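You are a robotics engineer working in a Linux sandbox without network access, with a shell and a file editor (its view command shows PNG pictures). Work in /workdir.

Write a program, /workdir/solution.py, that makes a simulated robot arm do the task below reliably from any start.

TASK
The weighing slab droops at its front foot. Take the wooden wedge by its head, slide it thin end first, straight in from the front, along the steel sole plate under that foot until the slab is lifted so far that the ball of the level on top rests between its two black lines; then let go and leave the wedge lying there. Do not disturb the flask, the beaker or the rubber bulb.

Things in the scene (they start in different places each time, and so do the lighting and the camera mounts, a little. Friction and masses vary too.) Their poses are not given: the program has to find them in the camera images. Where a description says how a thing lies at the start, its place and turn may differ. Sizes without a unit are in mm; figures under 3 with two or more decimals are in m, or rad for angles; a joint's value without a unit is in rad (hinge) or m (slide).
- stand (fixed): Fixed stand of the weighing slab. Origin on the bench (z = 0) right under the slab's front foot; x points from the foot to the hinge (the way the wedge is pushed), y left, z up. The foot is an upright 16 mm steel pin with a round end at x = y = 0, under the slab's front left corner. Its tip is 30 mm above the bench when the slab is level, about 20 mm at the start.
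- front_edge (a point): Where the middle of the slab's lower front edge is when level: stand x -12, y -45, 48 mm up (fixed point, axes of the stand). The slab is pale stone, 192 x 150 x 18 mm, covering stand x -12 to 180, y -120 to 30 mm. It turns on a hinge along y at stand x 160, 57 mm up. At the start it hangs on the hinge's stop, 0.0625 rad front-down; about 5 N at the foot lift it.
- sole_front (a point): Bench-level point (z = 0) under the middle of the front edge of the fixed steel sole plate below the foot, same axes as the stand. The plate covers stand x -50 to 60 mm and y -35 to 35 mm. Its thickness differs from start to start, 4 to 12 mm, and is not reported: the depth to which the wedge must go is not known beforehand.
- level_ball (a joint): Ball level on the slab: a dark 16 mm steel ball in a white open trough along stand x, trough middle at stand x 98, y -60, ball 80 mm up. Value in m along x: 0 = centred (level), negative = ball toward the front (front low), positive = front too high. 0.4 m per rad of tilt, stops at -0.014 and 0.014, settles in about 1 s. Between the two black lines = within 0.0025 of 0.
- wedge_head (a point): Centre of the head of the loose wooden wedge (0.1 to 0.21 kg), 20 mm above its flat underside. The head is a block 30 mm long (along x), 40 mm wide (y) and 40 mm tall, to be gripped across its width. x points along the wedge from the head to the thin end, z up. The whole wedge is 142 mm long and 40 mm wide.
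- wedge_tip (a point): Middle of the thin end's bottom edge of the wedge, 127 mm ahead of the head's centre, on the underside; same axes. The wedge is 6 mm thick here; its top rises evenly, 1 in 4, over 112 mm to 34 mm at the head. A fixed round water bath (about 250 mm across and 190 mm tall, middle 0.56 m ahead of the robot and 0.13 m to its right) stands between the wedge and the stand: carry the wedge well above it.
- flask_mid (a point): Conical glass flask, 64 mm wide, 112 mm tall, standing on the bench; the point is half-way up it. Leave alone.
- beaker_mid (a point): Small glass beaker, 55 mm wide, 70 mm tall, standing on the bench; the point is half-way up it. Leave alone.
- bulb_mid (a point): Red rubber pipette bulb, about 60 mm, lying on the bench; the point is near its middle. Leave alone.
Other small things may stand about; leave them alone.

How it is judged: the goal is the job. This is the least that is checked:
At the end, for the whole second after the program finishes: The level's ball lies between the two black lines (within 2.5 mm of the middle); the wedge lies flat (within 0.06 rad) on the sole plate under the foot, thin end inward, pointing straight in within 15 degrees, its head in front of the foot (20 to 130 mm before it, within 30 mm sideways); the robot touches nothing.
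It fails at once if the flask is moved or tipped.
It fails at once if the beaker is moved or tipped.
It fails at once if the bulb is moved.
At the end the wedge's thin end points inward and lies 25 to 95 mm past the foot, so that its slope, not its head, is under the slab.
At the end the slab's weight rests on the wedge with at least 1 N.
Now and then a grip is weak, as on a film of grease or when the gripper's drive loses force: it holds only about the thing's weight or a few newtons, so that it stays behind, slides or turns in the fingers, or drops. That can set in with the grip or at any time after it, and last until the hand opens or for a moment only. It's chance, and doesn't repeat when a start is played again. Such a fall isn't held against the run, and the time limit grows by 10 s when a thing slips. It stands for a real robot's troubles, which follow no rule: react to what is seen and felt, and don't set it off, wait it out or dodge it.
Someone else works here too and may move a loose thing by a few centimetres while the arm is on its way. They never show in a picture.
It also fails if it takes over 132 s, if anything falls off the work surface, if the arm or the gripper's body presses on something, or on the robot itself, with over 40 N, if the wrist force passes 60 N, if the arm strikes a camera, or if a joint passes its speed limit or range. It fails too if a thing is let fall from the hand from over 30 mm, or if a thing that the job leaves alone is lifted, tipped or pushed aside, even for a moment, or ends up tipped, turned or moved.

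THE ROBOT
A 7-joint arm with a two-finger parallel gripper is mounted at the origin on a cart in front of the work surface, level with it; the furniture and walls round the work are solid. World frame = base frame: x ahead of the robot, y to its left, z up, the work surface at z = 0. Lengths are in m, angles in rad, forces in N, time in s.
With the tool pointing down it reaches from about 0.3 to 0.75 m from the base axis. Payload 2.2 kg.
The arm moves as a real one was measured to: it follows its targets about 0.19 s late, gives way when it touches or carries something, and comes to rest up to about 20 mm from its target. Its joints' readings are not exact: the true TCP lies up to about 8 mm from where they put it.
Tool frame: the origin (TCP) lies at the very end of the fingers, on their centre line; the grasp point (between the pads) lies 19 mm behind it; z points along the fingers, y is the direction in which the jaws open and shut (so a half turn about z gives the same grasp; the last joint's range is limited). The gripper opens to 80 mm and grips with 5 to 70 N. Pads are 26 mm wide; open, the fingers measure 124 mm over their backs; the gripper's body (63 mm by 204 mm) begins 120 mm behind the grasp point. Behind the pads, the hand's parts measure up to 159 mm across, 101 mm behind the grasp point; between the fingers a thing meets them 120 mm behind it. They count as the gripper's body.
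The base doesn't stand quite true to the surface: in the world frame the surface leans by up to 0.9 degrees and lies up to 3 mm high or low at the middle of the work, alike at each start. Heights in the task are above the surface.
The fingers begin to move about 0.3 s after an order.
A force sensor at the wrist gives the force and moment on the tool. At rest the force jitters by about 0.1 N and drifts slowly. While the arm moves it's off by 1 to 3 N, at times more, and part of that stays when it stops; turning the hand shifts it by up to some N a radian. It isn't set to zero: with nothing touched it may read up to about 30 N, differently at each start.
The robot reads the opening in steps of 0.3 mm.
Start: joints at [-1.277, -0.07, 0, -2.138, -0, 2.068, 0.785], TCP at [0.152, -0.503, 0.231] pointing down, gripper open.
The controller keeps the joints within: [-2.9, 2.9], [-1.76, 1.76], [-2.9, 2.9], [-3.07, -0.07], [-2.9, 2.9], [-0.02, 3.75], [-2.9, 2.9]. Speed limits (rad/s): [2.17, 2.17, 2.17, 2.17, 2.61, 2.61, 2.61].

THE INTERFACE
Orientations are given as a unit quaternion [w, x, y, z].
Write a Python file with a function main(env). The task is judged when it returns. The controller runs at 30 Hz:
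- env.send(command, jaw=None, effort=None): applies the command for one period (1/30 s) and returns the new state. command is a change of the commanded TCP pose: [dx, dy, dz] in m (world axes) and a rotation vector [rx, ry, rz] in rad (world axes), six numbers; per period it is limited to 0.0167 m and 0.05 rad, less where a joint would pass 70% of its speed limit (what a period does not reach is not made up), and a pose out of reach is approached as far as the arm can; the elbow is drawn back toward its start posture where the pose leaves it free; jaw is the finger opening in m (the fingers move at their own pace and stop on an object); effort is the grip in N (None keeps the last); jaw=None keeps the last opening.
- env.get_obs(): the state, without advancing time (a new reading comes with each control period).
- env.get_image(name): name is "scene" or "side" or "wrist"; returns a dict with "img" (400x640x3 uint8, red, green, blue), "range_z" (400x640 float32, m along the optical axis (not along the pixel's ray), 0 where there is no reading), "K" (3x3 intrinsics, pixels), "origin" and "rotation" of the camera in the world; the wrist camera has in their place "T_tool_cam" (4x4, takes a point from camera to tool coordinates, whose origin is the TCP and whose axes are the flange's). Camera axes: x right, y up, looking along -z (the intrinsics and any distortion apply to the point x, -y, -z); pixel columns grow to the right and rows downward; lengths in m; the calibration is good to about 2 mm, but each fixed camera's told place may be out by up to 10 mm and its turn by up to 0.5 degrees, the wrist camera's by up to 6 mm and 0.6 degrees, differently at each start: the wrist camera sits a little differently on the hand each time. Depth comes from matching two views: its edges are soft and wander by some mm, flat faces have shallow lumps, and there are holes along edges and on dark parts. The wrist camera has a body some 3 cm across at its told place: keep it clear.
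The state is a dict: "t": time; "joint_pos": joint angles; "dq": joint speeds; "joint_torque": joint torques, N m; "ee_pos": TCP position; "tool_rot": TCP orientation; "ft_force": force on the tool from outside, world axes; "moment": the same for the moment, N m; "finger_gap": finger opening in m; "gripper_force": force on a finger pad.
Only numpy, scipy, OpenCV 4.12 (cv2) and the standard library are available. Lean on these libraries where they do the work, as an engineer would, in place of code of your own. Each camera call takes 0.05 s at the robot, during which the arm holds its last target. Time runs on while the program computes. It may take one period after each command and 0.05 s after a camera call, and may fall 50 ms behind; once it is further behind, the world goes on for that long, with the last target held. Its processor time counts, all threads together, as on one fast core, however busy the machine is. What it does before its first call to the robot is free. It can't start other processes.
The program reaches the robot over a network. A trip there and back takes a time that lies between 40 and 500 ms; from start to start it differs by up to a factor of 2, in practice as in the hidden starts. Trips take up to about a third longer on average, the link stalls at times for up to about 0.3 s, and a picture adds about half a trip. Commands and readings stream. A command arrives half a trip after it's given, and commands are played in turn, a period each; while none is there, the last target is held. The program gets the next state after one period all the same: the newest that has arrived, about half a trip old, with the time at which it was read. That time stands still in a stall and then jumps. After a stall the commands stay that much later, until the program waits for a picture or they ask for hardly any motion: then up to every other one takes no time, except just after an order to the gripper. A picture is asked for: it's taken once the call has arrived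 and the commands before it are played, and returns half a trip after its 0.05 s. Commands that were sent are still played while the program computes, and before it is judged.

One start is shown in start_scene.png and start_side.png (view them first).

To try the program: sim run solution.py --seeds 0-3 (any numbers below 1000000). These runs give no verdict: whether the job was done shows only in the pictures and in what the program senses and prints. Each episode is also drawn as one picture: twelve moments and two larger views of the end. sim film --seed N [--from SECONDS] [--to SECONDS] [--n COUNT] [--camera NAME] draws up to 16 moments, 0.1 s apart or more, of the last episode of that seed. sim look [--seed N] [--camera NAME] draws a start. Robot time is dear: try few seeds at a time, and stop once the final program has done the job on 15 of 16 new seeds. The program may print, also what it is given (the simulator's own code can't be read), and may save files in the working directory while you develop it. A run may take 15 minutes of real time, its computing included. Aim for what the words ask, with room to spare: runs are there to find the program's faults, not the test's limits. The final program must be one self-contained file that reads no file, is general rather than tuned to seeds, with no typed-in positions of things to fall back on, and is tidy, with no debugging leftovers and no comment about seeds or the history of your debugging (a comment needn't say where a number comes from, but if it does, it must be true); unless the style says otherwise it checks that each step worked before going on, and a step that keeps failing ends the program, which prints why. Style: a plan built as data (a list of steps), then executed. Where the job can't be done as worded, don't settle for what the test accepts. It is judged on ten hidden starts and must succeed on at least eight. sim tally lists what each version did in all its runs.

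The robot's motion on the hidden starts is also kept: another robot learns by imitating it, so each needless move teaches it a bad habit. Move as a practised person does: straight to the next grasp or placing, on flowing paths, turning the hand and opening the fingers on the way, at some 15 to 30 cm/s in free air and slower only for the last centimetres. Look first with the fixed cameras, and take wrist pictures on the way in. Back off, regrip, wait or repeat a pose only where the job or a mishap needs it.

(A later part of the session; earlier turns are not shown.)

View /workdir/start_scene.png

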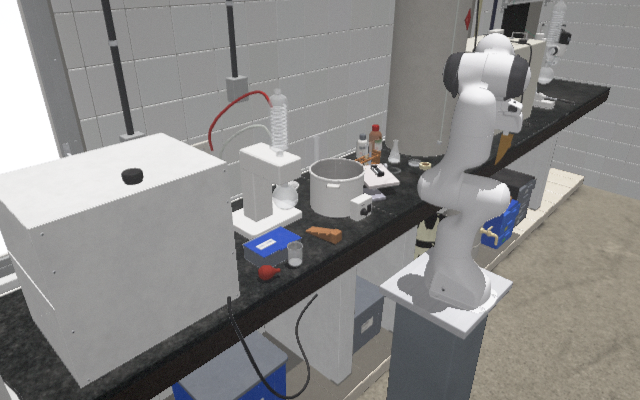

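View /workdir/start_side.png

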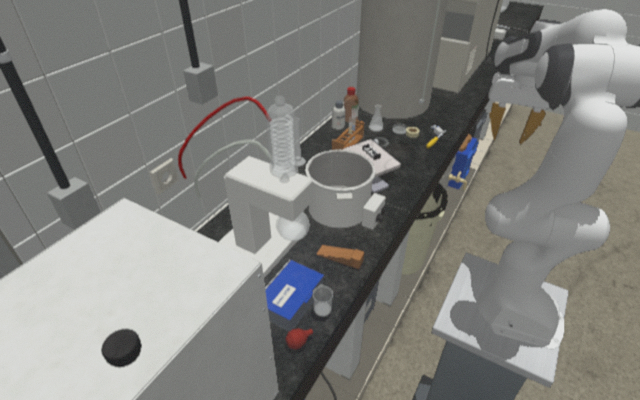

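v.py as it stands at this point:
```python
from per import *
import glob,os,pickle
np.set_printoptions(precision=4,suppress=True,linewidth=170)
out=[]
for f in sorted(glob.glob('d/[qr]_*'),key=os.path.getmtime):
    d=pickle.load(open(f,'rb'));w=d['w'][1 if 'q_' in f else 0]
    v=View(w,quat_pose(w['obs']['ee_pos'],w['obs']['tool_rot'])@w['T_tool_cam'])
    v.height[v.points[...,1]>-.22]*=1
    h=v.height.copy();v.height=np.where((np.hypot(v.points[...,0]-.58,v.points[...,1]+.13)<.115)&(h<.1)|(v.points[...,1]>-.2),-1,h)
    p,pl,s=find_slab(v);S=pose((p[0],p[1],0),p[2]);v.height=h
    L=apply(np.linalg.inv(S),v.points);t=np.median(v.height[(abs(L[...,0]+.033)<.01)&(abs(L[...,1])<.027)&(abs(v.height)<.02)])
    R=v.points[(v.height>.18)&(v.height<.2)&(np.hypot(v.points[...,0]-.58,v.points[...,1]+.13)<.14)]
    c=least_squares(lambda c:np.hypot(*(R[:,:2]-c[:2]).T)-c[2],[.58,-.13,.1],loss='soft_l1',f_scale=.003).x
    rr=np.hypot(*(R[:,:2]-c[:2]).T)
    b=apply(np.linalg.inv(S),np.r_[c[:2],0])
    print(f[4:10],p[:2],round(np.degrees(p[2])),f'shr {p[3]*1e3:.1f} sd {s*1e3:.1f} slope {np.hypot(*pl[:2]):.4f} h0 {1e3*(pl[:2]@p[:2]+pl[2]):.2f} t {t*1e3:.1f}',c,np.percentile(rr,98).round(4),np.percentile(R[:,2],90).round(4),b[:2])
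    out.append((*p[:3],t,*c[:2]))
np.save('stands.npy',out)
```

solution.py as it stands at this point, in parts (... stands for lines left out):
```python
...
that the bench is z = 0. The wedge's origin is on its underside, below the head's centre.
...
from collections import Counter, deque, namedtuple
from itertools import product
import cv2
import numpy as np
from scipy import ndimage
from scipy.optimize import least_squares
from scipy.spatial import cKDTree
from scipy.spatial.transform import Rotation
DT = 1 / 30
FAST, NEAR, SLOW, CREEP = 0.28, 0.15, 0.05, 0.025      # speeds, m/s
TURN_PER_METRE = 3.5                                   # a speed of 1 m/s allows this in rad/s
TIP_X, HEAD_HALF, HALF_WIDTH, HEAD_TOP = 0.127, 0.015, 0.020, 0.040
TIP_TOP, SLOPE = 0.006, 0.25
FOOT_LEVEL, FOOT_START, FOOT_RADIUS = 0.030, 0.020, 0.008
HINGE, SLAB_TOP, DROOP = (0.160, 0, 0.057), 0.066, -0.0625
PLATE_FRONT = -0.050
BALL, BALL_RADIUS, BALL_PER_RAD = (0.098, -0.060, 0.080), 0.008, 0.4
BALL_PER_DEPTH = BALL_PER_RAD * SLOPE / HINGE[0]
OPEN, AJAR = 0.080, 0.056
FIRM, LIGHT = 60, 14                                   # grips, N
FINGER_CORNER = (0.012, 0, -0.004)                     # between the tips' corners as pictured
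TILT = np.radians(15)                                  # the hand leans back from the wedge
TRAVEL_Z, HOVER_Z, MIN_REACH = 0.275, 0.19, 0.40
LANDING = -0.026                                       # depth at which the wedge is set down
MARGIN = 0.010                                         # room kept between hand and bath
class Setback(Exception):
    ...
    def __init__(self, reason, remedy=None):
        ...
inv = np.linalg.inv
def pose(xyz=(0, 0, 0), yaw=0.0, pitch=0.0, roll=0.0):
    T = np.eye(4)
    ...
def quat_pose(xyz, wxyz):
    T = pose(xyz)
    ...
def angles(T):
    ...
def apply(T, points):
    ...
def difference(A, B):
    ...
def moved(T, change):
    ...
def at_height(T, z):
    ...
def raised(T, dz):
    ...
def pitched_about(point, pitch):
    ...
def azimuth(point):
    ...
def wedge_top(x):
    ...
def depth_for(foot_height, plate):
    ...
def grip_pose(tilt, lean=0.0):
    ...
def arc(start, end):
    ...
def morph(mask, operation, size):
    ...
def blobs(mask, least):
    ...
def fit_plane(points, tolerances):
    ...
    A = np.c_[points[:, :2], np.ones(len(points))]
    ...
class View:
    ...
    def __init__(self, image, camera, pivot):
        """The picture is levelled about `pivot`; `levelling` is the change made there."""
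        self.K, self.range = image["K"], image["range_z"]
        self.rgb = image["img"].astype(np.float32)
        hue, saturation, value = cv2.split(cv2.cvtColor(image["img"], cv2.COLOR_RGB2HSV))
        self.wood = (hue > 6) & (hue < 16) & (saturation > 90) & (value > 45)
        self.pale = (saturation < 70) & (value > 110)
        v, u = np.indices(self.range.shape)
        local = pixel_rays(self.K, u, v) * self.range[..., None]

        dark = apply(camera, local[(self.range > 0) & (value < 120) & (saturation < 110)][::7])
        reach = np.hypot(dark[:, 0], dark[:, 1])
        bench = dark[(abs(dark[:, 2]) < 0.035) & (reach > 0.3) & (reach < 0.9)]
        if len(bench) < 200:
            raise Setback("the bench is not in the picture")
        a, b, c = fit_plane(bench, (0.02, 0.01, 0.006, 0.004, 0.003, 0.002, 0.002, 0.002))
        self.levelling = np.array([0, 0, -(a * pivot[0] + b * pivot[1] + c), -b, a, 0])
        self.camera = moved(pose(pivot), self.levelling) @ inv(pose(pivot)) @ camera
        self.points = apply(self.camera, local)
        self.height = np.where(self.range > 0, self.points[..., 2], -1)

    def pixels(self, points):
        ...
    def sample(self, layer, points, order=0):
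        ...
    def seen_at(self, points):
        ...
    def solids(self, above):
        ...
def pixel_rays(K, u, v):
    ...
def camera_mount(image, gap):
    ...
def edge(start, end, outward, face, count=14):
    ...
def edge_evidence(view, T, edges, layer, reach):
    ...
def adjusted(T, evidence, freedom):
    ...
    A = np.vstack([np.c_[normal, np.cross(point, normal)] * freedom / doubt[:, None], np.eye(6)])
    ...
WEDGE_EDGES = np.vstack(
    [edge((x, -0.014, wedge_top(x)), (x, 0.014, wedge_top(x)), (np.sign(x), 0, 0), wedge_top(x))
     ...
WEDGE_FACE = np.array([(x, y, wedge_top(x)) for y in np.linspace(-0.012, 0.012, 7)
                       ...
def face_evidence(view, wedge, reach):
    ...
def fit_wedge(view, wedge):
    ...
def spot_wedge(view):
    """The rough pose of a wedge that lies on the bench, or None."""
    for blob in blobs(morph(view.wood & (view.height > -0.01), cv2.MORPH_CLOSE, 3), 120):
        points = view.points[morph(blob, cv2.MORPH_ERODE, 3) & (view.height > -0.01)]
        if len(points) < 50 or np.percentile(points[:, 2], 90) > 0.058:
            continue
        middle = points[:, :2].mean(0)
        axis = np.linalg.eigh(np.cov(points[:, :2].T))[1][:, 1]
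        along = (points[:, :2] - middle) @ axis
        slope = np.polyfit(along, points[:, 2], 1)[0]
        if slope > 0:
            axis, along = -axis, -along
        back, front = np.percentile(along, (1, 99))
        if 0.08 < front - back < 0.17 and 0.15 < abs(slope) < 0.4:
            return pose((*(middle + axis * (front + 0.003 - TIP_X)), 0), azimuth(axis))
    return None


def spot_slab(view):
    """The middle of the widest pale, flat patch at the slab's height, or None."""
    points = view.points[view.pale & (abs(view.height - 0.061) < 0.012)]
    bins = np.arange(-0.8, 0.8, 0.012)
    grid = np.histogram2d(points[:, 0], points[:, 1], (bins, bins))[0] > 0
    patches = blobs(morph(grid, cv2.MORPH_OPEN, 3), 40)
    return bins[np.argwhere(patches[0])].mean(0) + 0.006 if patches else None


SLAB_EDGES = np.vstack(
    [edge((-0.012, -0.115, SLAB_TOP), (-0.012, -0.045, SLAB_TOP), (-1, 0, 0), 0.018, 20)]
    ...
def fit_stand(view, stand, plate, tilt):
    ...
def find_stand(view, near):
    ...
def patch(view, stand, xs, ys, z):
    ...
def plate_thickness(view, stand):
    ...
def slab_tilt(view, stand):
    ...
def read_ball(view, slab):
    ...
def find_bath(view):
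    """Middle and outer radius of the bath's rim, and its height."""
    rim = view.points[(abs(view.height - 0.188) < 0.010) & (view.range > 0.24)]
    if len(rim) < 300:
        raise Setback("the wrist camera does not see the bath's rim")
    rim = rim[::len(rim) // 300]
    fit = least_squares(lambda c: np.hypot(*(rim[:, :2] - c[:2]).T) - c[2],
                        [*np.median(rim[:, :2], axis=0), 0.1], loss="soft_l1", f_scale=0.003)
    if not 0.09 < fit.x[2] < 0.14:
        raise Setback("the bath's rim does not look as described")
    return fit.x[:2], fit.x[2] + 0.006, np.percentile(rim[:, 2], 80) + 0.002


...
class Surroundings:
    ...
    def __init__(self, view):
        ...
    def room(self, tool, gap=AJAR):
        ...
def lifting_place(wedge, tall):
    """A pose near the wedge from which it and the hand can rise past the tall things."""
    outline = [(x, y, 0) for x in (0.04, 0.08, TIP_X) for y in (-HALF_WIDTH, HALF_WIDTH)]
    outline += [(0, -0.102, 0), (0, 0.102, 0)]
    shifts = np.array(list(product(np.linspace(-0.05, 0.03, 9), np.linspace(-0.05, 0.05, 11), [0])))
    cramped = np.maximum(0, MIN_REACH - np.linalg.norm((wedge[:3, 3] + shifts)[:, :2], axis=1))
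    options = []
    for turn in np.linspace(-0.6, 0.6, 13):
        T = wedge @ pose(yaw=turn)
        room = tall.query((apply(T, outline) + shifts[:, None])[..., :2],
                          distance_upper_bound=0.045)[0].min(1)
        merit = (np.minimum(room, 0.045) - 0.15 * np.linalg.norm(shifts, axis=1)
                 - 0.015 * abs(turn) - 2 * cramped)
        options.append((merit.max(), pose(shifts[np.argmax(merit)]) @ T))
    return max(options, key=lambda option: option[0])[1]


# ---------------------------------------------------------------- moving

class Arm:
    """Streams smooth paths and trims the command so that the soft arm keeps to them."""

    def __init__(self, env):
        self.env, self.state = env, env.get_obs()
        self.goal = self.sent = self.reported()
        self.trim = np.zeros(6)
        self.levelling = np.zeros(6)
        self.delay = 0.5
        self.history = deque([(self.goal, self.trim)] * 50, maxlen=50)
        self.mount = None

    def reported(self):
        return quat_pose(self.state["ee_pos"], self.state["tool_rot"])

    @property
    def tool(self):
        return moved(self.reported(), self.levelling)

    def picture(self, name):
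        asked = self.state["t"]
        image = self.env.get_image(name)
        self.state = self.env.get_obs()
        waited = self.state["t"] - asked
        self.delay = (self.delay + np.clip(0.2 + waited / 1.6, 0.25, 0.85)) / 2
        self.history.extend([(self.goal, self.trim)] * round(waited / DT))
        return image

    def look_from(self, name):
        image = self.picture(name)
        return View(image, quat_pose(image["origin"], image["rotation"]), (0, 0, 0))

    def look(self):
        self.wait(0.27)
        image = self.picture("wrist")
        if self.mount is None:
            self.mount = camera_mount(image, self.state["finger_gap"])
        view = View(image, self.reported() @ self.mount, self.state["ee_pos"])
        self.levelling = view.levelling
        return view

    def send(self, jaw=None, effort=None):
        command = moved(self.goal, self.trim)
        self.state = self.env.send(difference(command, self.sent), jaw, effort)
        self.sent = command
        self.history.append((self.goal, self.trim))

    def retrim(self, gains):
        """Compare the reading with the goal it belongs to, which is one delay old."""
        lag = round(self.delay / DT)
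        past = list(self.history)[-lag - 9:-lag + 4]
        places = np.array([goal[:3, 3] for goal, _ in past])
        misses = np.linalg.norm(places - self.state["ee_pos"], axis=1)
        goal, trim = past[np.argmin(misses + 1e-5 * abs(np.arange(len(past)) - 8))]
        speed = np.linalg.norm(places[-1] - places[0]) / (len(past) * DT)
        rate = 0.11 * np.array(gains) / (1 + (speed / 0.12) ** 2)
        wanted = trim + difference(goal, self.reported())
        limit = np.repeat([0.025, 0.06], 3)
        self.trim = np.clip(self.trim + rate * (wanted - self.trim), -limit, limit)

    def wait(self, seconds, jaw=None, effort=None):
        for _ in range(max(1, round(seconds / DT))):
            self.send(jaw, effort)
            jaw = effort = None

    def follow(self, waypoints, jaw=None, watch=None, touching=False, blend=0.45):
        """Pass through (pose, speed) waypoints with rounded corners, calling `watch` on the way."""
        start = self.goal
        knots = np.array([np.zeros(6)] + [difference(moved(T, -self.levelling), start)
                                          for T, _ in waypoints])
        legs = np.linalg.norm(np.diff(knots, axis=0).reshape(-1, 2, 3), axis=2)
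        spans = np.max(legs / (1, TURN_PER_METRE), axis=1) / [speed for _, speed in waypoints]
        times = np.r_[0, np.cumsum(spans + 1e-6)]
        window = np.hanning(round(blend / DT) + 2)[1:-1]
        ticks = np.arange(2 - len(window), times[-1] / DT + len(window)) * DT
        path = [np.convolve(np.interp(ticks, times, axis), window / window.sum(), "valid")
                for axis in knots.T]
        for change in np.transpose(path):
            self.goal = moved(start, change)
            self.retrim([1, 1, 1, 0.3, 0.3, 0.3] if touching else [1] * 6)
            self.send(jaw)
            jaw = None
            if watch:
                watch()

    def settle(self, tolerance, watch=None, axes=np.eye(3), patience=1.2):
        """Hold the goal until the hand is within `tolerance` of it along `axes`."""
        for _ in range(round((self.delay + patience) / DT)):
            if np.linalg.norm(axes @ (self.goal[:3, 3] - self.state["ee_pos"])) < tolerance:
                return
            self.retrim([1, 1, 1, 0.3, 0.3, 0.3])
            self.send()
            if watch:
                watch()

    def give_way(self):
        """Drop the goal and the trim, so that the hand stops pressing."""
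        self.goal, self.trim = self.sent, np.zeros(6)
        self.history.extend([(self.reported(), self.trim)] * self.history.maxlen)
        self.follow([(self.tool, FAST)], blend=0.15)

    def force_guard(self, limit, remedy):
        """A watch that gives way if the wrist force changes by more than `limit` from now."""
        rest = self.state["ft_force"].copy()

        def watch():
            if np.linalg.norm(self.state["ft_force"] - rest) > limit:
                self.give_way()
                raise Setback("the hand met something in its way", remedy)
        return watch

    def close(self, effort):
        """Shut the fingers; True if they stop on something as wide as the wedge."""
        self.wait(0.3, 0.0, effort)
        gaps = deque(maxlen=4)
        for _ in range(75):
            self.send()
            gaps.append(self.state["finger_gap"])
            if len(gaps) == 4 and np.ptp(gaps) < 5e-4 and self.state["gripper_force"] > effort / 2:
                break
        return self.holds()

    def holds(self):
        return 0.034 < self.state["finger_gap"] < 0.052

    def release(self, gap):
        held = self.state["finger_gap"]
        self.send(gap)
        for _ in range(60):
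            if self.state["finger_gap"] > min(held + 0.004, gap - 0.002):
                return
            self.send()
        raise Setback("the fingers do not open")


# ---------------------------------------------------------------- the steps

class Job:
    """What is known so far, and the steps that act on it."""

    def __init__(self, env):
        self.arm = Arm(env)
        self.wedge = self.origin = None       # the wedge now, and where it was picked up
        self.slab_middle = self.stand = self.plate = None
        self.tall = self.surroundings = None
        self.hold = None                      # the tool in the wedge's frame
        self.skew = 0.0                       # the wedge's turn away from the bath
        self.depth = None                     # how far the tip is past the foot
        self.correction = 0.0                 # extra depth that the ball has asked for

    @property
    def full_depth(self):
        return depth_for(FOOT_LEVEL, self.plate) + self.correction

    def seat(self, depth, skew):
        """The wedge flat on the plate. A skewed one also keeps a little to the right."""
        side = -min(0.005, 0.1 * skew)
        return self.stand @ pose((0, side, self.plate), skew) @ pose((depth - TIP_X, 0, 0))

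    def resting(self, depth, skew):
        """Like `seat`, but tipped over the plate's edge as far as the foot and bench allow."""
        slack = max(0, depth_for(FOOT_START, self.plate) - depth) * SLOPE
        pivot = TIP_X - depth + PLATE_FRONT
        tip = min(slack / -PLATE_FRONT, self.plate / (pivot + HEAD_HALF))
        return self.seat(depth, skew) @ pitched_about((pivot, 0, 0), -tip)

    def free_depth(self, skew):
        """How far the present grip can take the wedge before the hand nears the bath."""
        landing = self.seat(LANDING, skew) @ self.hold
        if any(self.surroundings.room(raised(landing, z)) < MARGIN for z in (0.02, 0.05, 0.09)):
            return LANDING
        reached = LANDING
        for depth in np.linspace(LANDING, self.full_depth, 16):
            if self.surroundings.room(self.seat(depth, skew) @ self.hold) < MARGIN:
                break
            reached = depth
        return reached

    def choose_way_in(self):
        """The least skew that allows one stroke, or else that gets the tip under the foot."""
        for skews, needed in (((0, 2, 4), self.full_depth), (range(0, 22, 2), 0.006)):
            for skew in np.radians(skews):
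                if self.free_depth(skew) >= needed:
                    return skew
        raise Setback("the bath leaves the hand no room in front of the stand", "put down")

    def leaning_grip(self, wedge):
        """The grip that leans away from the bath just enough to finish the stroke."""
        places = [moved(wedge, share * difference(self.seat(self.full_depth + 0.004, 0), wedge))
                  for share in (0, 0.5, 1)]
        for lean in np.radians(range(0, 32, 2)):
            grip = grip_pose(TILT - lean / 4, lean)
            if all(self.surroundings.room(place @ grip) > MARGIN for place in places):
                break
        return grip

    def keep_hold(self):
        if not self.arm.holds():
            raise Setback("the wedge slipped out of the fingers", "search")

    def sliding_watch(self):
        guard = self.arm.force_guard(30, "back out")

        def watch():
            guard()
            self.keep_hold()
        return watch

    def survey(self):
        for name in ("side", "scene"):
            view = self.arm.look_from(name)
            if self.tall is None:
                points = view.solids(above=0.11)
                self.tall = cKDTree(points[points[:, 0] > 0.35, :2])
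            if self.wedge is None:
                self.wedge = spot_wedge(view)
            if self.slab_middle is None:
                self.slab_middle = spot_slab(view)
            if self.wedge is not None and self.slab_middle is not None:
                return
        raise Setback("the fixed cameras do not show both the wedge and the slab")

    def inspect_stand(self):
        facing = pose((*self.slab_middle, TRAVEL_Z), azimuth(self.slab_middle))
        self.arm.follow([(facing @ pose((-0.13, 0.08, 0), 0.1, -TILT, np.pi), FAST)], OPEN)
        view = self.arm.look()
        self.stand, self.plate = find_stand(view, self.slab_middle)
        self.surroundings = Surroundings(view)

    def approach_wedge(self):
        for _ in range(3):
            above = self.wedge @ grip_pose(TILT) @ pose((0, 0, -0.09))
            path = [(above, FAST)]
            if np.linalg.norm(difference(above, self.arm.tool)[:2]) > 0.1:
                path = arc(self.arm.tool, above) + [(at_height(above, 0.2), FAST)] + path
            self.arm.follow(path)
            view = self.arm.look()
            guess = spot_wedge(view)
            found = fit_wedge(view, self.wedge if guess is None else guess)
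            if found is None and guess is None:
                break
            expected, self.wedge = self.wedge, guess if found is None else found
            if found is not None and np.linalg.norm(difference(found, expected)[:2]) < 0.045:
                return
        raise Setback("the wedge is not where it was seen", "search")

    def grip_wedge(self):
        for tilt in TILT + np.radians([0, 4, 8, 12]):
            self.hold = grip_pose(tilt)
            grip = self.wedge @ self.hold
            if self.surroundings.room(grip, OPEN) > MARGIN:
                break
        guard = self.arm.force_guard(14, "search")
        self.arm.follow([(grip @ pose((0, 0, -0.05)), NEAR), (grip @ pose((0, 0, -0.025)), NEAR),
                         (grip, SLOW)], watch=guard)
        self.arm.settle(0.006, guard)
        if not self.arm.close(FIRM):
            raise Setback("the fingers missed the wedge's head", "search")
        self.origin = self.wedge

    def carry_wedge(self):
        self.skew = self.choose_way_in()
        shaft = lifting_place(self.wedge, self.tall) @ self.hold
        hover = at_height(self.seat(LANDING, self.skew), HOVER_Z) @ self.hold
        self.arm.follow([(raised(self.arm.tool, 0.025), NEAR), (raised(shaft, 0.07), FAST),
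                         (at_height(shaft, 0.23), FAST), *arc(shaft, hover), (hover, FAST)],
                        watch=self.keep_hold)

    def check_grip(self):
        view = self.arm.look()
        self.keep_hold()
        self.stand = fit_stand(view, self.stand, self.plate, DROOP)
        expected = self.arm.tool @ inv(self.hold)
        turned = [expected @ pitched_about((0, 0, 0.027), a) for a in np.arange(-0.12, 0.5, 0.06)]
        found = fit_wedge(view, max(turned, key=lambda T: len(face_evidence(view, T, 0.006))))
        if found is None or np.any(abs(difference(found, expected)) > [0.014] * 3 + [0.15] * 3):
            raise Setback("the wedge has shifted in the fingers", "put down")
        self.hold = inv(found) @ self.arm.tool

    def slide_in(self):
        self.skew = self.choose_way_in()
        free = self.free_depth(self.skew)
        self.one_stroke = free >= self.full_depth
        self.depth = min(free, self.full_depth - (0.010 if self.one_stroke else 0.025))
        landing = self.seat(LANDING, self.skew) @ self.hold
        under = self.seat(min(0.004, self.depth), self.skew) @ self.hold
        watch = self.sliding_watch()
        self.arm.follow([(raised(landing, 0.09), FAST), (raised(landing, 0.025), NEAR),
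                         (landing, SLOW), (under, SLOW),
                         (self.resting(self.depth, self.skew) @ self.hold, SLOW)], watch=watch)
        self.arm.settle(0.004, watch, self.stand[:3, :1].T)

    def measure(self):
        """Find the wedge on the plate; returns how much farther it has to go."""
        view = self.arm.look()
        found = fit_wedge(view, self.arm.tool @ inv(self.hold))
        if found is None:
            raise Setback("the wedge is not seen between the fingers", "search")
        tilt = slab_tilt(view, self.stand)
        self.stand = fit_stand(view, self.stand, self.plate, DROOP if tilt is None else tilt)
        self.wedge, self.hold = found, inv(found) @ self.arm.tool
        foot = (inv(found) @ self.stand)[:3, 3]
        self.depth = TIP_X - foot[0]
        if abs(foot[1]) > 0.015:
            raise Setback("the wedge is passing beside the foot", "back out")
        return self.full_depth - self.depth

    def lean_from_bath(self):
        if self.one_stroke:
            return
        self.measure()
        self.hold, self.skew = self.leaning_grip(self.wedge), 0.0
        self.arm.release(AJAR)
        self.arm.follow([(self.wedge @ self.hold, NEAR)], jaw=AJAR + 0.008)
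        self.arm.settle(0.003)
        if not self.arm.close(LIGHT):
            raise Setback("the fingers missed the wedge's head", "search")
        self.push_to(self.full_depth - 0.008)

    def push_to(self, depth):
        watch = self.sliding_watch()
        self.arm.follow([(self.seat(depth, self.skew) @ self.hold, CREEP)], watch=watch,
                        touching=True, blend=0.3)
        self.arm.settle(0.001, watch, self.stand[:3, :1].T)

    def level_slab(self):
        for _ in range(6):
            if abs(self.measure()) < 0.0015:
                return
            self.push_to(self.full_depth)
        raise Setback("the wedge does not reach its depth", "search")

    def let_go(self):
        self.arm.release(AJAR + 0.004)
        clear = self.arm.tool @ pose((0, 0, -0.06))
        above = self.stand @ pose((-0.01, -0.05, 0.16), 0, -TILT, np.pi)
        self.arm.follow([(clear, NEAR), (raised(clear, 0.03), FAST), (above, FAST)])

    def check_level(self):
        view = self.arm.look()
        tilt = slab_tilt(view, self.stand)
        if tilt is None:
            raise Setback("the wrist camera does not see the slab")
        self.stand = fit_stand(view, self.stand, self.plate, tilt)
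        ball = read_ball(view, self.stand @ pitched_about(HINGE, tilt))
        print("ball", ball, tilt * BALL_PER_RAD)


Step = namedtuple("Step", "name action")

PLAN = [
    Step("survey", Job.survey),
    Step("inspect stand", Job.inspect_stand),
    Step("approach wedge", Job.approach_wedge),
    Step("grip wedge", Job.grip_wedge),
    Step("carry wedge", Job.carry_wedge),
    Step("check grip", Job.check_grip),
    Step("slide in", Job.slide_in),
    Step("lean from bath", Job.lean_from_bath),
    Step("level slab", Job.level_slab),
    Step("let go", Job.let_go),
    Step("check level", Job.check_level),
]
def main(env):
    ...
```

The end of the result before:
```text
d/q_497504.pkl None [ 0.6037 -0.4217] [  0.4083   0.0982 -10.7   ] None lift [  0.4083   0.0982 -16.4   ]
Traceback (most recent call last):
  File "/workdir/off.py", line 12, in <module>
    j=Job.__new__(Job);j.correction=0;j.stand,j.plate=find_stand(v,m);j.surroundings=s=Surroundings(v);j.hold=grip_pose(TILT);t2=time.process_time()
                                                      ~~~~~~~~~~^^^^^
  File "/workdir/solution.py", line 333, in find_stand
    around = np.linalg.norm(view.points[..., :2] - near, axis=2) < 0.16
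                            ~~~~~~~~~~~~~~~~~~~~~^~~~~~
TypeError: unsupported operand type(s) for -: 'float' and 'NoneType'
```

```bash
cd /workdir; cat > v.py <<'E'
from solution import *
import glob,os,pickle
for f in sorted(glob.glob('d/[qr]_*'),key=os.path.getmtime):
    d=pickle.load(open(f,'rb'));o=[]
    for n in('side','scene'):
        view=View(d[n],quat_pose(d[n]['origin'],d[n]['rotation']),(0,0,0))
        points = view.points[view.pale & (abs(view.height - 0.064) < 0.018)]
        bins = np.arange(-0.8, 0.8, 0.016)
        grid = np.histogram2d(points[:, 0], points[:, 1], (bins, bins))[0] > 0
        o.append([(int(b.sum()),bins[np.argwhere(b)].mean(0).round(2).tolist()) for b in blobs(morph(grid, cv2.MORPH_OPEN, 3),5)][:3])
        m=morph(view.pale & (abs(view.height - 0.062) < 0.012),cv2.MORPH_CLOSE,3)
        o.append([(int(b.sum()),np.median(view.points[b],0)[:2].round(2).tolist()) for b in blobs(morph(m,cv2.MORPH_OPEN,5),5)][:2])
    print(*o[:3],sep=' | ')
E
python3 v.py
```

```text
[(62, [0.58, -0.43]), (17, [-0.12, -0.03]), (15, [0.51, 0.29])] | [(530, [-0.06, 0.05]), (252, [0.52, 0.3])] | [(64, [0.56, -0.38]), (26, [-0.11, -0.01]), (15, [0.51, 0.3])]
[(100, [0.51, -0.38]), (15, [0.51, 0.3]), (9, [-0.11, 0.02])] | [(699, [0.5, -0.35]), (616, [-0.07, 0.06])] | [(119, [0.52, -0.36]), (12, [0.51, 0.31]), (9, [0.42, 0.22])]
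[(111, [0.52, -0.39]), (18, [-0.11, -0.01]), (15, [0.53, 0.3])] | [(807, [0.51, -0.35]), (581, [-0.03, 0.06])] | [(130, [0.52, -0.38]), (12, [0.46, -0.1]), (12, [0.51, 0.31])]
[(132, [0.58, -0.47]), (15, [0.51, 0.3]), (12, [-0.11, -0.04])] | [(792, [0.57, -0.45]), (640, [-0.04, 0.05])] | [(80, [0.56, -0.44]), (21, [-0.13, 0.0]), (15, [0.5, 0.3])]
[(121, [0.51, -0.4]), (15, [0.51, 0.3]), (9, [-0.13, -0.02])] | [(852, [0.51, -0.39]), (525, [-0.06, 0.05])] | [(110, [0.5, -0.38]), (9, [0.43, 0.27]), (9, [0.51, 0.29])]
[(90, [0.53, -0.4]), (15, [0.51, 0.3]), (9, [0.46, -0.19])] | [(670, [0.52, -0.37]), (421, [-0.06, 0.06])] | [(100, [0.55, -0.38]), (18, [0.44, 0.26]), (15, [-0.11, 0.0])]
[(131, [0.51, -0.51]), (15, [0.51, 0.3]), (14, [-0.1, -0.06])] | [(940, [0.51, -0.49]), (470, [-0.06, 0.06])] | [(93, [0.54, -0.51]), (15, [0.53, 0.3]), (12, [0.44, 0.27])]
[(133, [0.53, -0.5]), (15, [0.51, 0.3]), (9, [-0.11, 0.03])] | [(913, [0.54, -0.47]), (598, [-0.05, 0.06])] | [(104, [0.52, -0.49]), (15, [0.5, 0.3]), (9, [-0.13, 0.03])]
[(97, [0.54, -0.43]), (18, [-0.12, -0.01]), (12, [0.51, 0.28])] | [(576, [-0.06, 0.04]), (520, [0.52, -0.41])] | [(100, [0.56, -0.38]), (15, [0.44, 0.25]), (9, [-0.11, 0.02])]
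[(122, [0.54, -0.44]), (18, [0.51, 0.31]), (12, [-0.11, 0.02])] | [(893, [0.54, -0.42]), (548, [-0.06, 0.06])] | [(108, [0.54, -0.43]), (15, [-0.13, 0.0]), (12, [0.51, 0.31])]
[(130, [0.51, -0.49]), (18, [0.51, 0.31]), (12, [0.66, -0.18])] | [(898, [0.51, -0.46]), (533, [-0.04, 0.06])] | [(92, [0.51, -0.49]), (20, [-0.12, 0.01]), (19, [0.43, 0.25])]
[(131, [0.52, -0.4]), (20, [0.64, -0.21]), (15, [0.53, 0.3])] | [(1028, [0.52, -0.37]), (596, [-0.04, 0.05])] | [(115, [0.51, -0.4]), (23, [-0.11, 0.0]), (12, [0.43, 0.25])]
[(137, [0.58, -0.46]), (15, [0.51, 0.3]), (12, [-0.11, 0.02])] | [(809, [0.55, -0.43]), (540, [-0.06, 0.05])] | [(109, [0.56, -0.45]), (12, [-0.13, -0.01]), (12, [0.51, 0.31])]
[(87, [0.57, -0.44]), (18, [0.51, 0.3]), (15, [-0.13, -0.02])] | [(488, [-0.07, 0.05]), (270, [0.52, -0.39])] | [(99, [0.55, -0.4]), (9, [0.45, -0.18]), (9, [0.51, 0.32])]
[(60, [0.6, -0.42]), (18, [-0.11, -0.02]), (12, [0.51, 0.31])] | [(432, [-0.06, 0.05]), (238, [0.52, 0.31])] | [(73, [0.58, -0.39]), (9, [0.43, 0.26]), (6, [0.76, -0.54])]
[(111, [0.51, -0.39]), (12, [0.51, 0.31])] | [(800, [0.51, -0.36]), (452, [-0.07, 0.06])] | [(69, [0.51, -0.35]), (14, [0.42, 0.25]), (12, [0.51, 0.3])]
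[(132, [0.53, -0.47]), (9, [-0.13, -0.02]), (9, [0.51, 0.29])] | [(922, [0.54, -0.45]), (465, [-0.06, 0.06])] | [(112, [0.55, -0.46]), (18, [-0.11, 0.01]), (18, [0.45, 0.23])]
[(134, [0.55, -0.47]), (12, [0.51, 0.3])] | [(876, [0.55, -0.44]), (465, [-0.05, 0.05])] | [(115, [0.53, -0.44]), (16, [0.42, 0.25]), (12, [0.51, 0.31])]
[(86, [0.58, -0.42]), (15, [0.51, 0.32]), (9, [-0.11, 0.03])] | [(640, [-0.05, 0.07]), (454, [0.56, -0.4])] | [(74, [0.56, -0.41]), (21, [0.43, 0.23]), (9, [0.51, 0.29])]
[(141, [0.55, -0.45]), (15, [-0.11, -0.02]), (15, [0.53, 0.3])] | [(928, [0.55, -0.43]), (482, [-0.06, 0.05])] | [(105, [0.52, -0.44]), (12, [0.41, 0.27]), (9, [-0.11, -0.03])]
```

```bash
cd /workdir; sed -i 's/(abs(view.height - 0.061) < 0.012)\]/(abs(view.height - 0.064) < 0.018)]/; s/np.arange(-0.8, 0.8, 0.012)/np.arange(-0.8, 0.8, 0.016)/; s/mean(0) + 0.006 if patches/mean(0) + 0.008 if patches/' solution.py; OMP_NUM_THREADS=1 python3 off.py
```

```text
d/q_497504.pkl None [ 0.569 -0.371] [  0.4083   0.0982 -10.7   ] [ 0.5863 -0.4212] lift [  0.4083   0.0982 -16.4   ]
Traceback (most recent call last):
  File "/workdir/off.py", line 12, in <module>
    j=Job.__new__(Job);j.correction=0;j.stand,j.plate=find_stand(v,m);j.surroundings=s=Surroundings(v);j.hold=grip_pose(TILT);t2=time.process_time()
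                                                                                       ~~~~~~~~~~~~^^^
  File "/workdir/solution.py", line 404, in __init__
    self.middle, self.radius, self.top = find_bath(view)
                                         ~~~~~~~~~^^^^^^
  File "/workdir/solution.py", line 394, in find_bath
    raise Setback("the bath's rim does not look as described")
solution.Setback: the bath's rim does not look as described
```

```bash
cd /workdir; python3 - <<'E'
s=open('solution.py').read()
s=s.replace("""    rim = view.points[(abs(view.height - 0.188) < 0.010) & (view.range > 0.24)]
    if len(rim) < 300:
        raise Setback("the wrist camera does not see the bath's rim")
    rim = rim[::len(rim) // 300]
    fit = least_squares(lambda c: np.hypot(*(rim[:, :2] - c[:2]).T) - c[2],
                        [*np.median(rim[:, :2], axis=0), 0.1], loss="soft_l1", f_scale=0.003)
    if not 0.09 < fit.x[2] < 0.14:
        raise Setback("the bath's rim does not look as described")
    return fit.x[:2], fit.x[2] + 0.006, np.percentile(rim[:, 2], 80) + 0.002
""","""    band = (abs(view.height - 0.187) < 0.010) & view.pale
    for blob in blobs(morph(band, cv2.MORPH_DILATE, 9), 2000):
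        rim = view.points[blob & band][::5]
        fit = least_squares(lambda c: np.hypot(*(rim[:, :2] - c[:2]).T) - c[2],
                            [*rim[:, :2].mean(0), 0.1], loss="soft_l1", f_scale=0.003)
        if 0.09 < fit.x[2] < 0.13 and np.median(abs(fit.fun)) < 0.004:
            return fit.x[:2], fit.x[2] + 0.006, np.percentile(rim[:, 2], 85) + 0.002
    raise Setback("the wrist camera does not see the bath's rim")
""")
open('solution.py','w').write(s)
E
OMP_NUM_THREADS=1 python3 off.py
```

```text
d/q_497504.pkl None [ 0.569 -0.371] [  0.4083   0.0982 -10.7   ] [ 0.5863 -0.4212] lift [  0.4083   0.0982 -16.4   ]
      [  0.5502  -0.2953 -21.1   ] 0.0106 [ 0.5862 -0.1237] 0.1124 1419 tilt -0.0617 ball -0.017 skew 2 free 0.011/0.052 lean 14 [0.0211 0.2037 0.0522]
      wedge [ 0.4117  0.1003 -6.9   ] [ 0.4104  0.1008 -0.0001] [-0.1213 -0.0002  0.0086]
d/q_510454.pkl [0.4303 0.0633 7.1   ] [ 0.5317 -0.3556] [0.4269 0.0573 4.8   ] [ 0.52   -0.3709] lift [ 0.4269  0.0573 -1.    ]
      [  0.4726  -0.2872 -21.    ] 0.0084 [ 0.5881 -0.1239] 0.1132 1407 tilt -0.0602 ball -0.0152 skew 0 free 0.062/0.062 lean -0 [0.0191 0.1707 0.0146]
      wedge [ 0.4231  0.0714 10.2   ] [ 0.4229  0.0702 -0.0001] [ 0.1827 -0.0015 -0.0141]
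d/q_521327.pkl None [ 0.5263 -0.3711] [  0.4621   0.094  -24.4   ] [ 0.5274 -0.3779] lift [  0.4621   0.094  -24.4   ]
      [  0.4922  -0.2768 -43.5   ] 0.0107 [ 0.5875 -0.1255] 0.1129 1416 tilt -0.0618 ball -0.0158 skew 8 free 0.011/0.052 lean 14 [0.0174 0.1472 0.0608]
      wedge [  0.4494   0.0861 -21.8   ] [ 0.4495  0.087  -0.0003] [-0.3813  0.0008  0.007 ]
d/q_515400.pkl None [ 0.5672 -0.4366] [ 0.4389  0.0835 16.7   ] [ 0.5845 -0.4578] lift [  0.4389   0.0835 -12.    ]
      [  0.5613  -0.3553 -42.6   ] 0.009 [ 0.588  -0.1231] 0.1133 1416 tilt -0.0602 ball -0.0164 skew 14 free 0.008/0.059 lean 16 [0.022  0.1761 0.0319]
      wedge [ 0.4452  0.0819 20.1   ] [ 0.4461  0.0805 -0.0003] [ 0.3577 -0.0024 -0.0201]
d/r_504330.pkl None [ 0.5082 -0.3741] [  0.4416   0.1317 -23.1   ] [ 0.517  -0.3945] lift [  0.4316   0.1117 -23.1   ]
      [  0.4767  -0.2967 -34.5   ] 0.0102 [ 0.5858 -0.1263] 0.1132 1399 tilt -0.0602 ball -0.014 skew 2 free 0.054/0.054 lean 2 [0.0159 0.1582 0.0258]
d/r_506591.pkl [ 0.4598  0.0954 -8.8   ] [ 0.5616 -0.3766] [ 0.4411  0.0989 -8.3   ] [ 0.5404 -0.3913] lift [ 0.4311  0.0889 -8.3   ]
      [  0.5166  -0.2905 -37.1   ] 0.0074 [ 0.5866 -0.1277] 0.1131 1374 tilt -0.0603 ball -0.0142 skew 6 free 0.011/0.065 lean 18 [0.0193 0.1805 0.0545]
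d/r_496628.pkl None [ 0.5432 -0.4971] [  0.4215   0.0621 -27.9   ] [ 0.5156 -0.5068] lift [  0.4215   0.0721 -10.8   ]
      [  0.473   -0.4174 -34.2   ] 0.0096 [ 0.585  -0.1266] 0.1129 1380 tilt -0.0608 ball -0.015 skew 0 free 0.057/0.057 lean -0 [0.0179 0.1759 0.0178]
d/r_530424.pkl [ 0.7402 -0.6278 94.5   ] [ 0.5262 -0.4775] [  0.4151   0.0824 -10.1   ] [ 0.5429 -0.4882] lift [  0.4151   0.0824 -10.1   ]
      [  0.4961  -0.3999 -34.    ] 0.009 [ 0.5848 -0.1267] 0.1126 1378 tilt -0.0600 ball -0.0156 skew 0 free 0.059/0.059 lean -0 [0.0143 0.1511 0.0136]
Traceback (most recent call last):
  File "/workdir/off.py", line 9, in <module>
    P=v.solids(.11);t0=time.process_time();L=lifting_place(W,cKDTree(P[P[:,0]>.35,:2]));t1=time.process_time()
                                             ~~~~~~~~~~~~~^^^^^^^^^^^^^^^^^^^^^^^^^^^^^
  File "/workdir/solution.py", line 429, in lifting_place
    cramped = np.maximum(0, MIN_REACH - np.linalg.norm((wedge[:3, 3] + shifts)[:, :2], axis=1))
                                                        ~~~~~^^^^^^^
TypeError: 'NoneType' object is not subscriptable
```

```bash
cd /workdir; cat > v.py <<'E'
from solution import *
import glob,os,pickle
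ims=[]
for f in sorted(glob.glob('d/[qr]_*'),key=os.path.getmtime):
    d=pickle.load(open(f,'rb'));o=[]
    for n in('scene','side'):
        view=View(d[n],quat_pose(d[n]['origin'],d[n]['rotation']),(0,0,0))
        for blob in blobs(morph(view.wood & (view.height > -0.01), cv2.MORPH_CLOSE, 3), 50):
            points = view.points[blob & (view.height > -0.01)]
            middle = points[:, :2].mean(0)
            if np.hypot(*(middle-(.48,.08)))>.08: continue
            axis = np.linalg.eigh(np.cov(points[:, :2].T))[1][:, 1]
            along = (points[:, :2] - middle) @ axis
            o.append((n,len(points),'h%.3f s%.2f L%.3f'%(np.percentile(points[:,2],90),np.polyfit(along, points[:, 2], 1)[0]*np.sign(axis[0]),np.ptp(np.percentile(along,(1,99)))),np.percentile(cv2.cvtColor(d[n]['img'],cv2.COLOR_RGB2HSV)[blob],[5,95],axis=0).astype(int).T.tolist()))
    print(o)
    w=d['w'][0];M=camera_mount(w,.0806);v=View(w,quat_pose(w['obs']['ee_pos'],w['obs']['tool_rot'])@M,w['obs']['ee_pos'])
    try:S,t=find_stand(v,spot_slab(view))
    except Setback as e: print(e);continue
    g=np.stack(np.meshgrid(np.arange(.15,-.03,-.0004),np.arange(-.03,-.09,-.0004),[.08],indexing='ij'),-1)[:,:,0];g[g[...,0]<.03,2]=.066
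    P=apply(S@pitched_about(HINGE,DROOP),g);im=np.dstack([v.sample(v.rgb[...,i],P,1) for i in(2,1,0)]).astype(np.uint8).copy()
    cv2.circle(im,(75,165),20,(0,0,255));im[130,::3]=(0,0,255);im[405,::3]=(0,0,255);ims.append(im)
ims+=[ims[0]*0]*4
cv2.imwrite('a.png',np.vstack([np.hstack(ims[:10]),np.hstack(ims[10:20])]))
E
python3 v.py
```

View /workdir/a.png

```text
[('scene', 390, 'h0.033 s-0.11 L0.149', [[11, 13], [113, 148], [72, 193]]), ('side', 719, 'h0.037 s-0.14 L0.144', [[11, 14], [112, 159], [74, 174]])]
[('scene', 392, 'h0.035 s-0.17 L0.151', [[12, 14], [115, 136], [76, 173]]), ('side', 675, 'h0.037 s-0.17 L0.138', [[12, 15], [109, 148], [68, 149]])]
the wrist camera does not see the sole plate
[('scene', 314, 'h0.033 s-0.11 L0.146', [[12, 14], [113, 139], [87, 186]]), ('side', 624, 'h0.035 s-0.15 L0.144', [[13, 15], [112, 150], [92, 168]])]
the wrist camera does not see the sole plate
[('scene', 359, 'h0.029 s-0.07 L0.132', [[11, 13], [102, 124], [102, 183]]), ('side', 710, 'h0.031 s-0.15 L0.142', [[12, 14], [108, 147], [85, 154]])]
[('scene', 310, 'h0.031 s-0.10 L0.141', [[11, 13], [104, 133], [88, 199]]), ('side', 633, 'h0.038 s-0.19 L0.145', [[11, 14], [102, 144], [77, 168]])]
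[('scene', 324, 'h0.031 s-0.18 L0.157', [[11, 14], [107, 151], [64, 193]]), ('side', 702, 'h0.037 s-0.21 L0.143', [[12, 15], [115, 160], [69, 190]])]
[('scene', 275, 'h0.032 s-0.05 L0.137', [[11, 13], [101, 128], [91, 196]]), ('side', 607, 'h0.035 s-0.15 L0.146', [[13, 15], [111, 146], [77, 171]])]
[('scene', 362, 'h0.028 s-0.09 L0.139', [[10, 13], [103, 135], [67, 169]]), ('side', 670, 'h0.040 s-0.22 L0.143', [[12, 15], [101, 143], [71, 170]])]
[('scene', 310, 'h0.031 s-0.14 L0.160', [[11, 13], [107, 139], [86, 178]]), ('side', 623, 'h0.031 s-0.10 L0.142', [[11, 14], [103, 149], [86, 172]])]
[('scene', 393, 'h0.035 s-0.16 L0.139', [[12, 14], [124, 145], [73, 190]]), ('side', 640, 'h0.032 s-0.14 L0.138', [[12, 14], [103, 146], [85, 184]])]
[('scene', 325, 'h0.029 s-0.16 L0.148', [[11, 12], [102, 130], [110, 196]]), ('side', 629, 'h0.035 s-0.15 L0.140', [[11, 14], [99, 142], [95, 163]])]
[('scene', 367, 'h0.031 s-0.09 L0.145', [[12, 14], [105, 144], [73, 142]]), ('side', 666, 'h0.035 s-0.17 L0.139', [[12, 14], [102, 134], [99, 146]])]
[('scene', 326, 'h0.034 s-0.11 L0.146', [[11, 14], [108, 139], [66, 187]]), ('side', 656, 'h0.040 s-0.13 L0.138', [[12, 15], [111, 148], [72, 185]])]
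[('scene', 306, 'h0.033 s-0.14 L0.148', [[12, 14], [115, 139], [78, 185]]), ('side', 611, 'h0.037 s-0.14 L0.146', [[12, 15], [115, 150], [81, 171]])]
[('scene', 246, 'h0.023 s-0.08 L0.142', [[11, 13], [88, 118], [86, 146]]), ('side', 677, 'h0.031 s-0.13 L0.141', [[12, 15], [108, 153], [60, 137]])]
[('scene', 382, 'h0.040 s-0.19 L0.153', [[11, 13], [117, 141], [71, 206]]), ('side', 738, 'h0.037 s-0.19 L0.145', [[12, 15], [108, 153], [67, 182]])]
[('scene', 300, 'h0.025 s-0.10 L0.150', [[12, 13], [111, 145], [82, 169]]), ('side', 653, 'h0.038 s-0.23 L0.149', [[12, 15], [113, 160], [73, 146]])]
[('scene', 343, 'h0.033 s-0.07 L0.144', [[11, 13], [108, 143], [65, 213]]), ('side', 638, 'h0.033 s-0.16 L0.146', [[12, 15], [113, 155], [71, 187]])]
[('scene', 400, 'h0.034 s-0.18 L0.145', [[11, 13], [103, 134], [100, 197]]), ('side', 696, 'h0.035 s-0.15 L0.139', [[13, 15], [113, 153], [82, 168]])]
[('scene', 378, 'h0.027 s-0.12 L0.150', [[12, 14], [118, 146], [71, 172]]), ('side', 698, 'h0.034 s-0.19 L0.147', [[12, 15], [110, 157], [67, 149]])]
```

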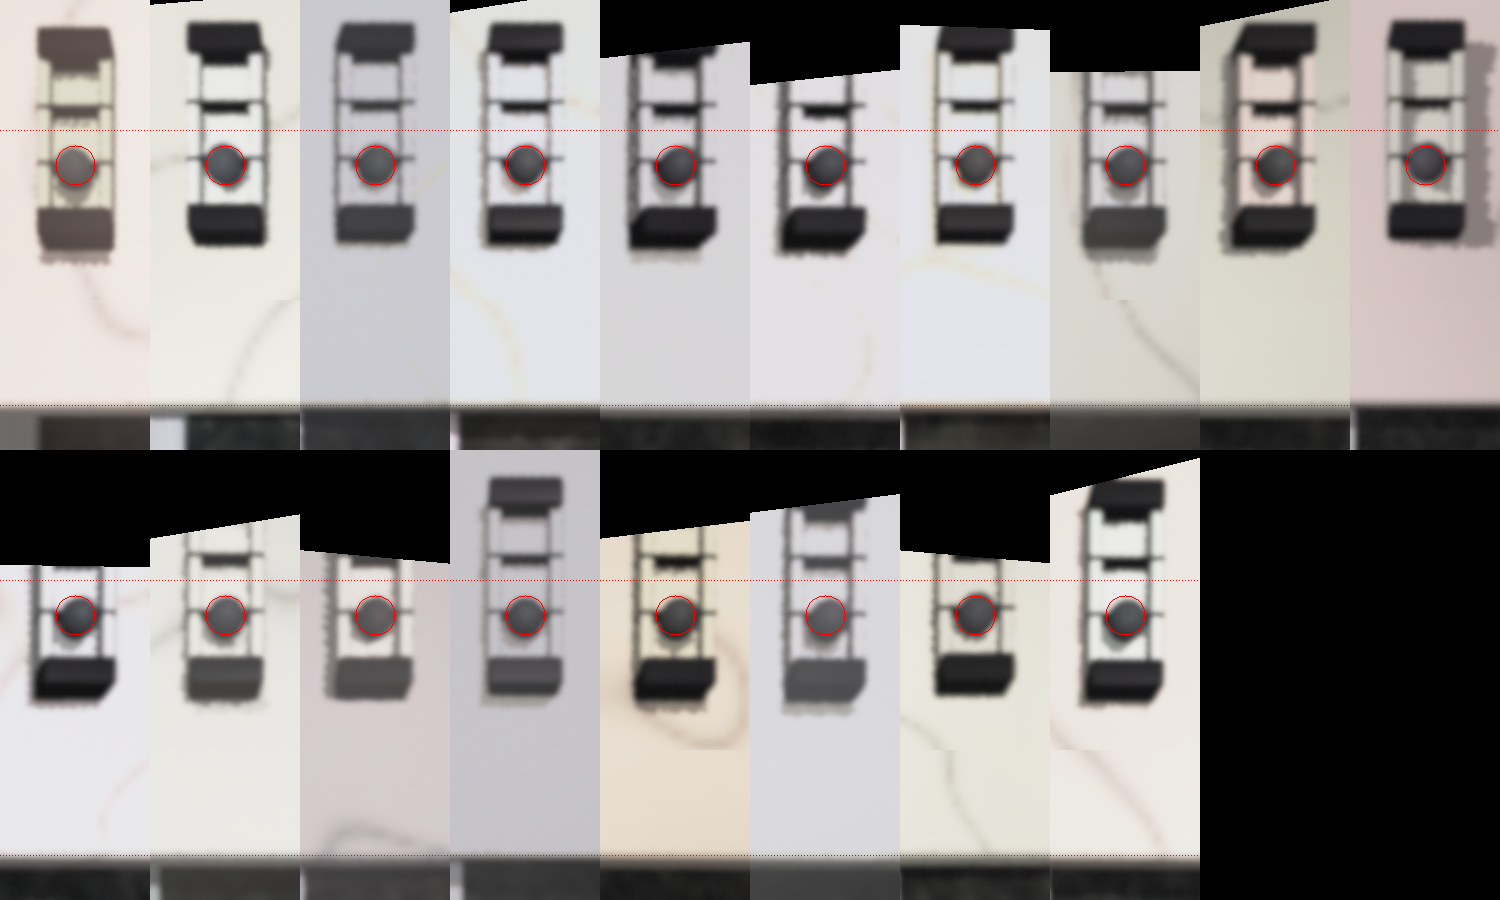

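```bash
cd /workdir; python3 - <<'E'
s=open('solution.py').read()
s=s.replace("points = view.points[morph(blob, cv2.MORPH_ERODE, 3) & (view.height > -0.01)]","points = view.points[blob & (view.height > -0.01)]")
s=s.replace("if 0.08 < front - back < 0.17 and 0.15 < abs(slope) < 0.4:","if 0.08 < front - back < 0.18 and np.linalg.norm(middle) < 0.75:")
s=s.replace("(hue < 16) & (saturation > 90) & (value > 45)","(hue < 17) & (saturation > 85) & (saturation < 195) & (value > 45)")
s=s.replace("axis * (front + 0.003 - TIP_X)","axis * (front - TIP_X)")
open('solution.py','w').write(s)
E
cat > tail.py <<'E'

import pickle as _pk
np.set_printoptions(precision=1,suppress=True,linewidth=200)
_main=main
_D={'log':[],'im':[],'ev':[]};_J=[]
_i=Job.__init__
def _init(s,e): _i(s,e);_J.append(s)
Job.__init__=_init
_s=Arm.send
def _send(s,*a,**k): _s(s,*a,**k);_D['log'].append((s.goal,s.trim,s.levelling,s.state))
Arm.send=_send
_p=Arm.picture
def _pic(s,n):
    im=_p(s,n);_D['im'].append(dict(im,obs=s.state,name=n,stand=_J[0].stand));return im
Arm.picture=_pic
def _rel(j,W):
    T=inv(j.stand)@W;return f'd {1e3*(TIP_X-inv(T)[0,3]):.1f} footy {1e3*inv(T)[1,3]:.1f} dz {1e3*(T[2,3]-j.plate):.1f} ypr {np.degrees(angles(T))}'
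_m=Job.measure
def _meas(s):
    r=_m(s);print(f"   meas {s.arm.state['t']:.1f} rem {r*1e3:.1f} tiltrem {-(_T[-1] or 0)*640:.1f}",_rel(s,s.wedge),'F',s.stand[:3,:3].T@(s.arm.state['ft_force']-_D['log'][0][3]['ft_force']),'gap %.1f'%(s.arm.state['finger_gap']*1e3));return r
Job.measure=_meas
_T=[];_st=slab_tilt
def slab_tilt(*a):
    r=_st(*a);_T.append(r);return r
def _wrap(st):
    def f(j):
        try: st.action(j)
        finally:
            x='';_D['ev'].append((st.name,len(_D['log'])))
            if st.name=='inspect stand':x=f'{j.stand[:2,3]*1e3} {np.degrees(angles(j.stand)[0]):.0f} t {j.plate*1e3:.1f} delay {j.arm.delay:.2f}'
            if st.name=='approach wedge' and j.wedge is not None:x=f'{j.wedge[:3,3]*1e3} {np.degrees(angles(j.wedge))}'
            if st.name in('check grip','lean from bath'):x=f'hold {j.hold[:3,3]*1e3} {np.degrees(angles(j.hold@pose(roll=np.pi)))}'
            if st.name=='slide in':x=f'skew {np.degrees(j.skew):.0f} depth {j.depth*1e3:.0f}/{j.full_depth*1e3:.0f}'
            if x or st.name=='check level':print(f"{j.arm.state['t']:.1f} {st.name}",x)
    return st._replace(action=f)
PLAN[:]=[_wrap(s) for s in PLAN]
def main(env):
    try:_main(env)
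    finally:
        j=_J[0];k=int(abs(_D['im'][0]['origin'][0])*1e6);_D.update(stand=j.stand,plate=j.plate,mount=j.arm.mount)
        q=np.array([l[3]['joint_pos'] for l in _D['log']])
        if j.surroundings:
            r=[(j.surroundings.room(moved(quat_pose(l[3]['ee_pos'],l[3]['tool_rot']),l[2]),l[3]['finger_gap']),l[3]['t']) for l in _D['log'][::4]]
            print('log',k,'room %.3f at %.1f'%min(r),'q4 %.2f q5 %.2f q6 %.2f q7 %.2f'%(q[:,3].min(),abs(q[:,4]).max(),q[:,5].max(),q[:,6].max()))
        _pk.dump(_D,open(f'/workdir/d/s_{k}.pkl','wb'))
E
cat > go.sh <<'E'
cd /workdir; cat solution.py tail.py > dev.py; sim run dev.py --seeds $1 | sed 's/(forces smoothed.*limit)//' | grep -v 'printed:'
E
sh go.sh 2-3
```

```text
seed 2: ran (45.6 s, 0.07 s of it while the program computed)
  peaks : {'wrist_N': 18.16, 'joint_speed': 0.7}; upsets: ['wedge was moved 19 mm at 5.8 s']
    3.5 inspect stand [ 490.1 -279.2] -43 t 10.8 delay 0.60
    6.6 approach wedge [469.3  73.   -0.1] [-22.1  -0.1  -0.8]
    13.5 check grip hold [ 6.7  0.  16.4] [  0.9 -15.6  -0.2]
    16.5 slide in skew 4 depth 10/52
       meas 17.6 rem 43.3 tiltrem 39.5 d 8.6 footy 8.9 dz -0.1 ypr [ 3.2 -0.6 -1.2] F [-0.6  0.2 -2.2] gap 37.8
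    26.3 lean from bath hold [ 4.  0. 22.] [ -2.8 -11.2  14.3]
       meas 27.5 rem 17.2 tiltrem 5.4 d 34.7 footy -2.5 dz -4.3 ypr [ 0.2 -4.8 -0.1] F [-7.1 -1.1 13.7] gap 37.2
       meas 30.1 rem -2.7 tiltrem -1.0 d 54.6 footy -4.2 dz -0.1 ypr [ 0.7  0.5 -0.4] F [-6.9 -0.4 13.8] gap 37.2
       meas 34.3 rem -5.8 tiltrem -3.8 d 57.7 footy -3.6 dz -0.2 ypr [0.6 0.3 0.3] F [-3.   4.4 13.7] gap 37.2
       meas 38.5 rem -3.7 tiltrem -11.4 d 55.6 footy 5.2 dz -1.0 ypr [-0.7 -2.5 -2.4] F [ 1.2  1.4 10.9] gap 37.2
       meas 40.7 rem -4.2 tiltrem -14.9 d 56.1 footy 4.7 dz -1.1 ypr [-1.1 -3.4 -1.2] F [ 2.  -0.4 10.5] gap 37.2
       meas 43.0 rem -4.3 tiltrem -17.3 d 56.2 footy 4.5 dz -1.3 ypr [-0.2 -4.4 -2.9] F [ 1.3 -1.4 11. ] gap 37.2
    level slab the wedge does not reach its depth
    log 104547 room 0.000 at 35.6 q4 -2.90 q5 0.83 q6 3.09 q7 2.08
seed 3: ran (23.75 s, 0.12 s of it while the program computed)
  peaks : {'wrist_N': 15.97, 'joint_speed': 0.7}; upsets: ['wedge was moved 25 mm at 4.5 s']
    3.0 inspect stand [ 469.7 -290. ] -21 t 8.6 delay 0.47
    5.7 approach wedge [422.8  68.2  -0.2] [10.6 -0.3 -0.3]
    12.2 check grip hold [ 5.1  0.  19.8] [ -0.8 -21.9   0.7]
    16.8 slide in skew 0 depth 51/61
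    16.8 lean from bath hold [ 5.1  0.  19.8] [ -0.8 -21.9   0.7]
       meas 17.7 rem 8.8 tiltrem 9.6 d 51.9 footy 6.5 dz -0.2 ypr [-3.  -0.1 -0.3] F [-6.4 -0.1  6.8] gap 36.2
       meas 19.5 rem -1.0 tiltrem -2.1 d 61.7 footy -2.0 dz -0.0 ypr [ 0.   0.  -0.6] F [-5.7 -0.1  7.3] gap 36.2
    ball 0.0005999999999998923 0.0017620990087543786
    22.2 check level 
    log 80182 room 0.024 at 20.9 q4 -3.05 q5 0.49 q6 3.29 q7 1.03
seed 2 drawn, picture: /workdir/pics/film_28_2.png
seed 3 drawn, picture: /workdir/pics/film_28_3.png
2 run
```

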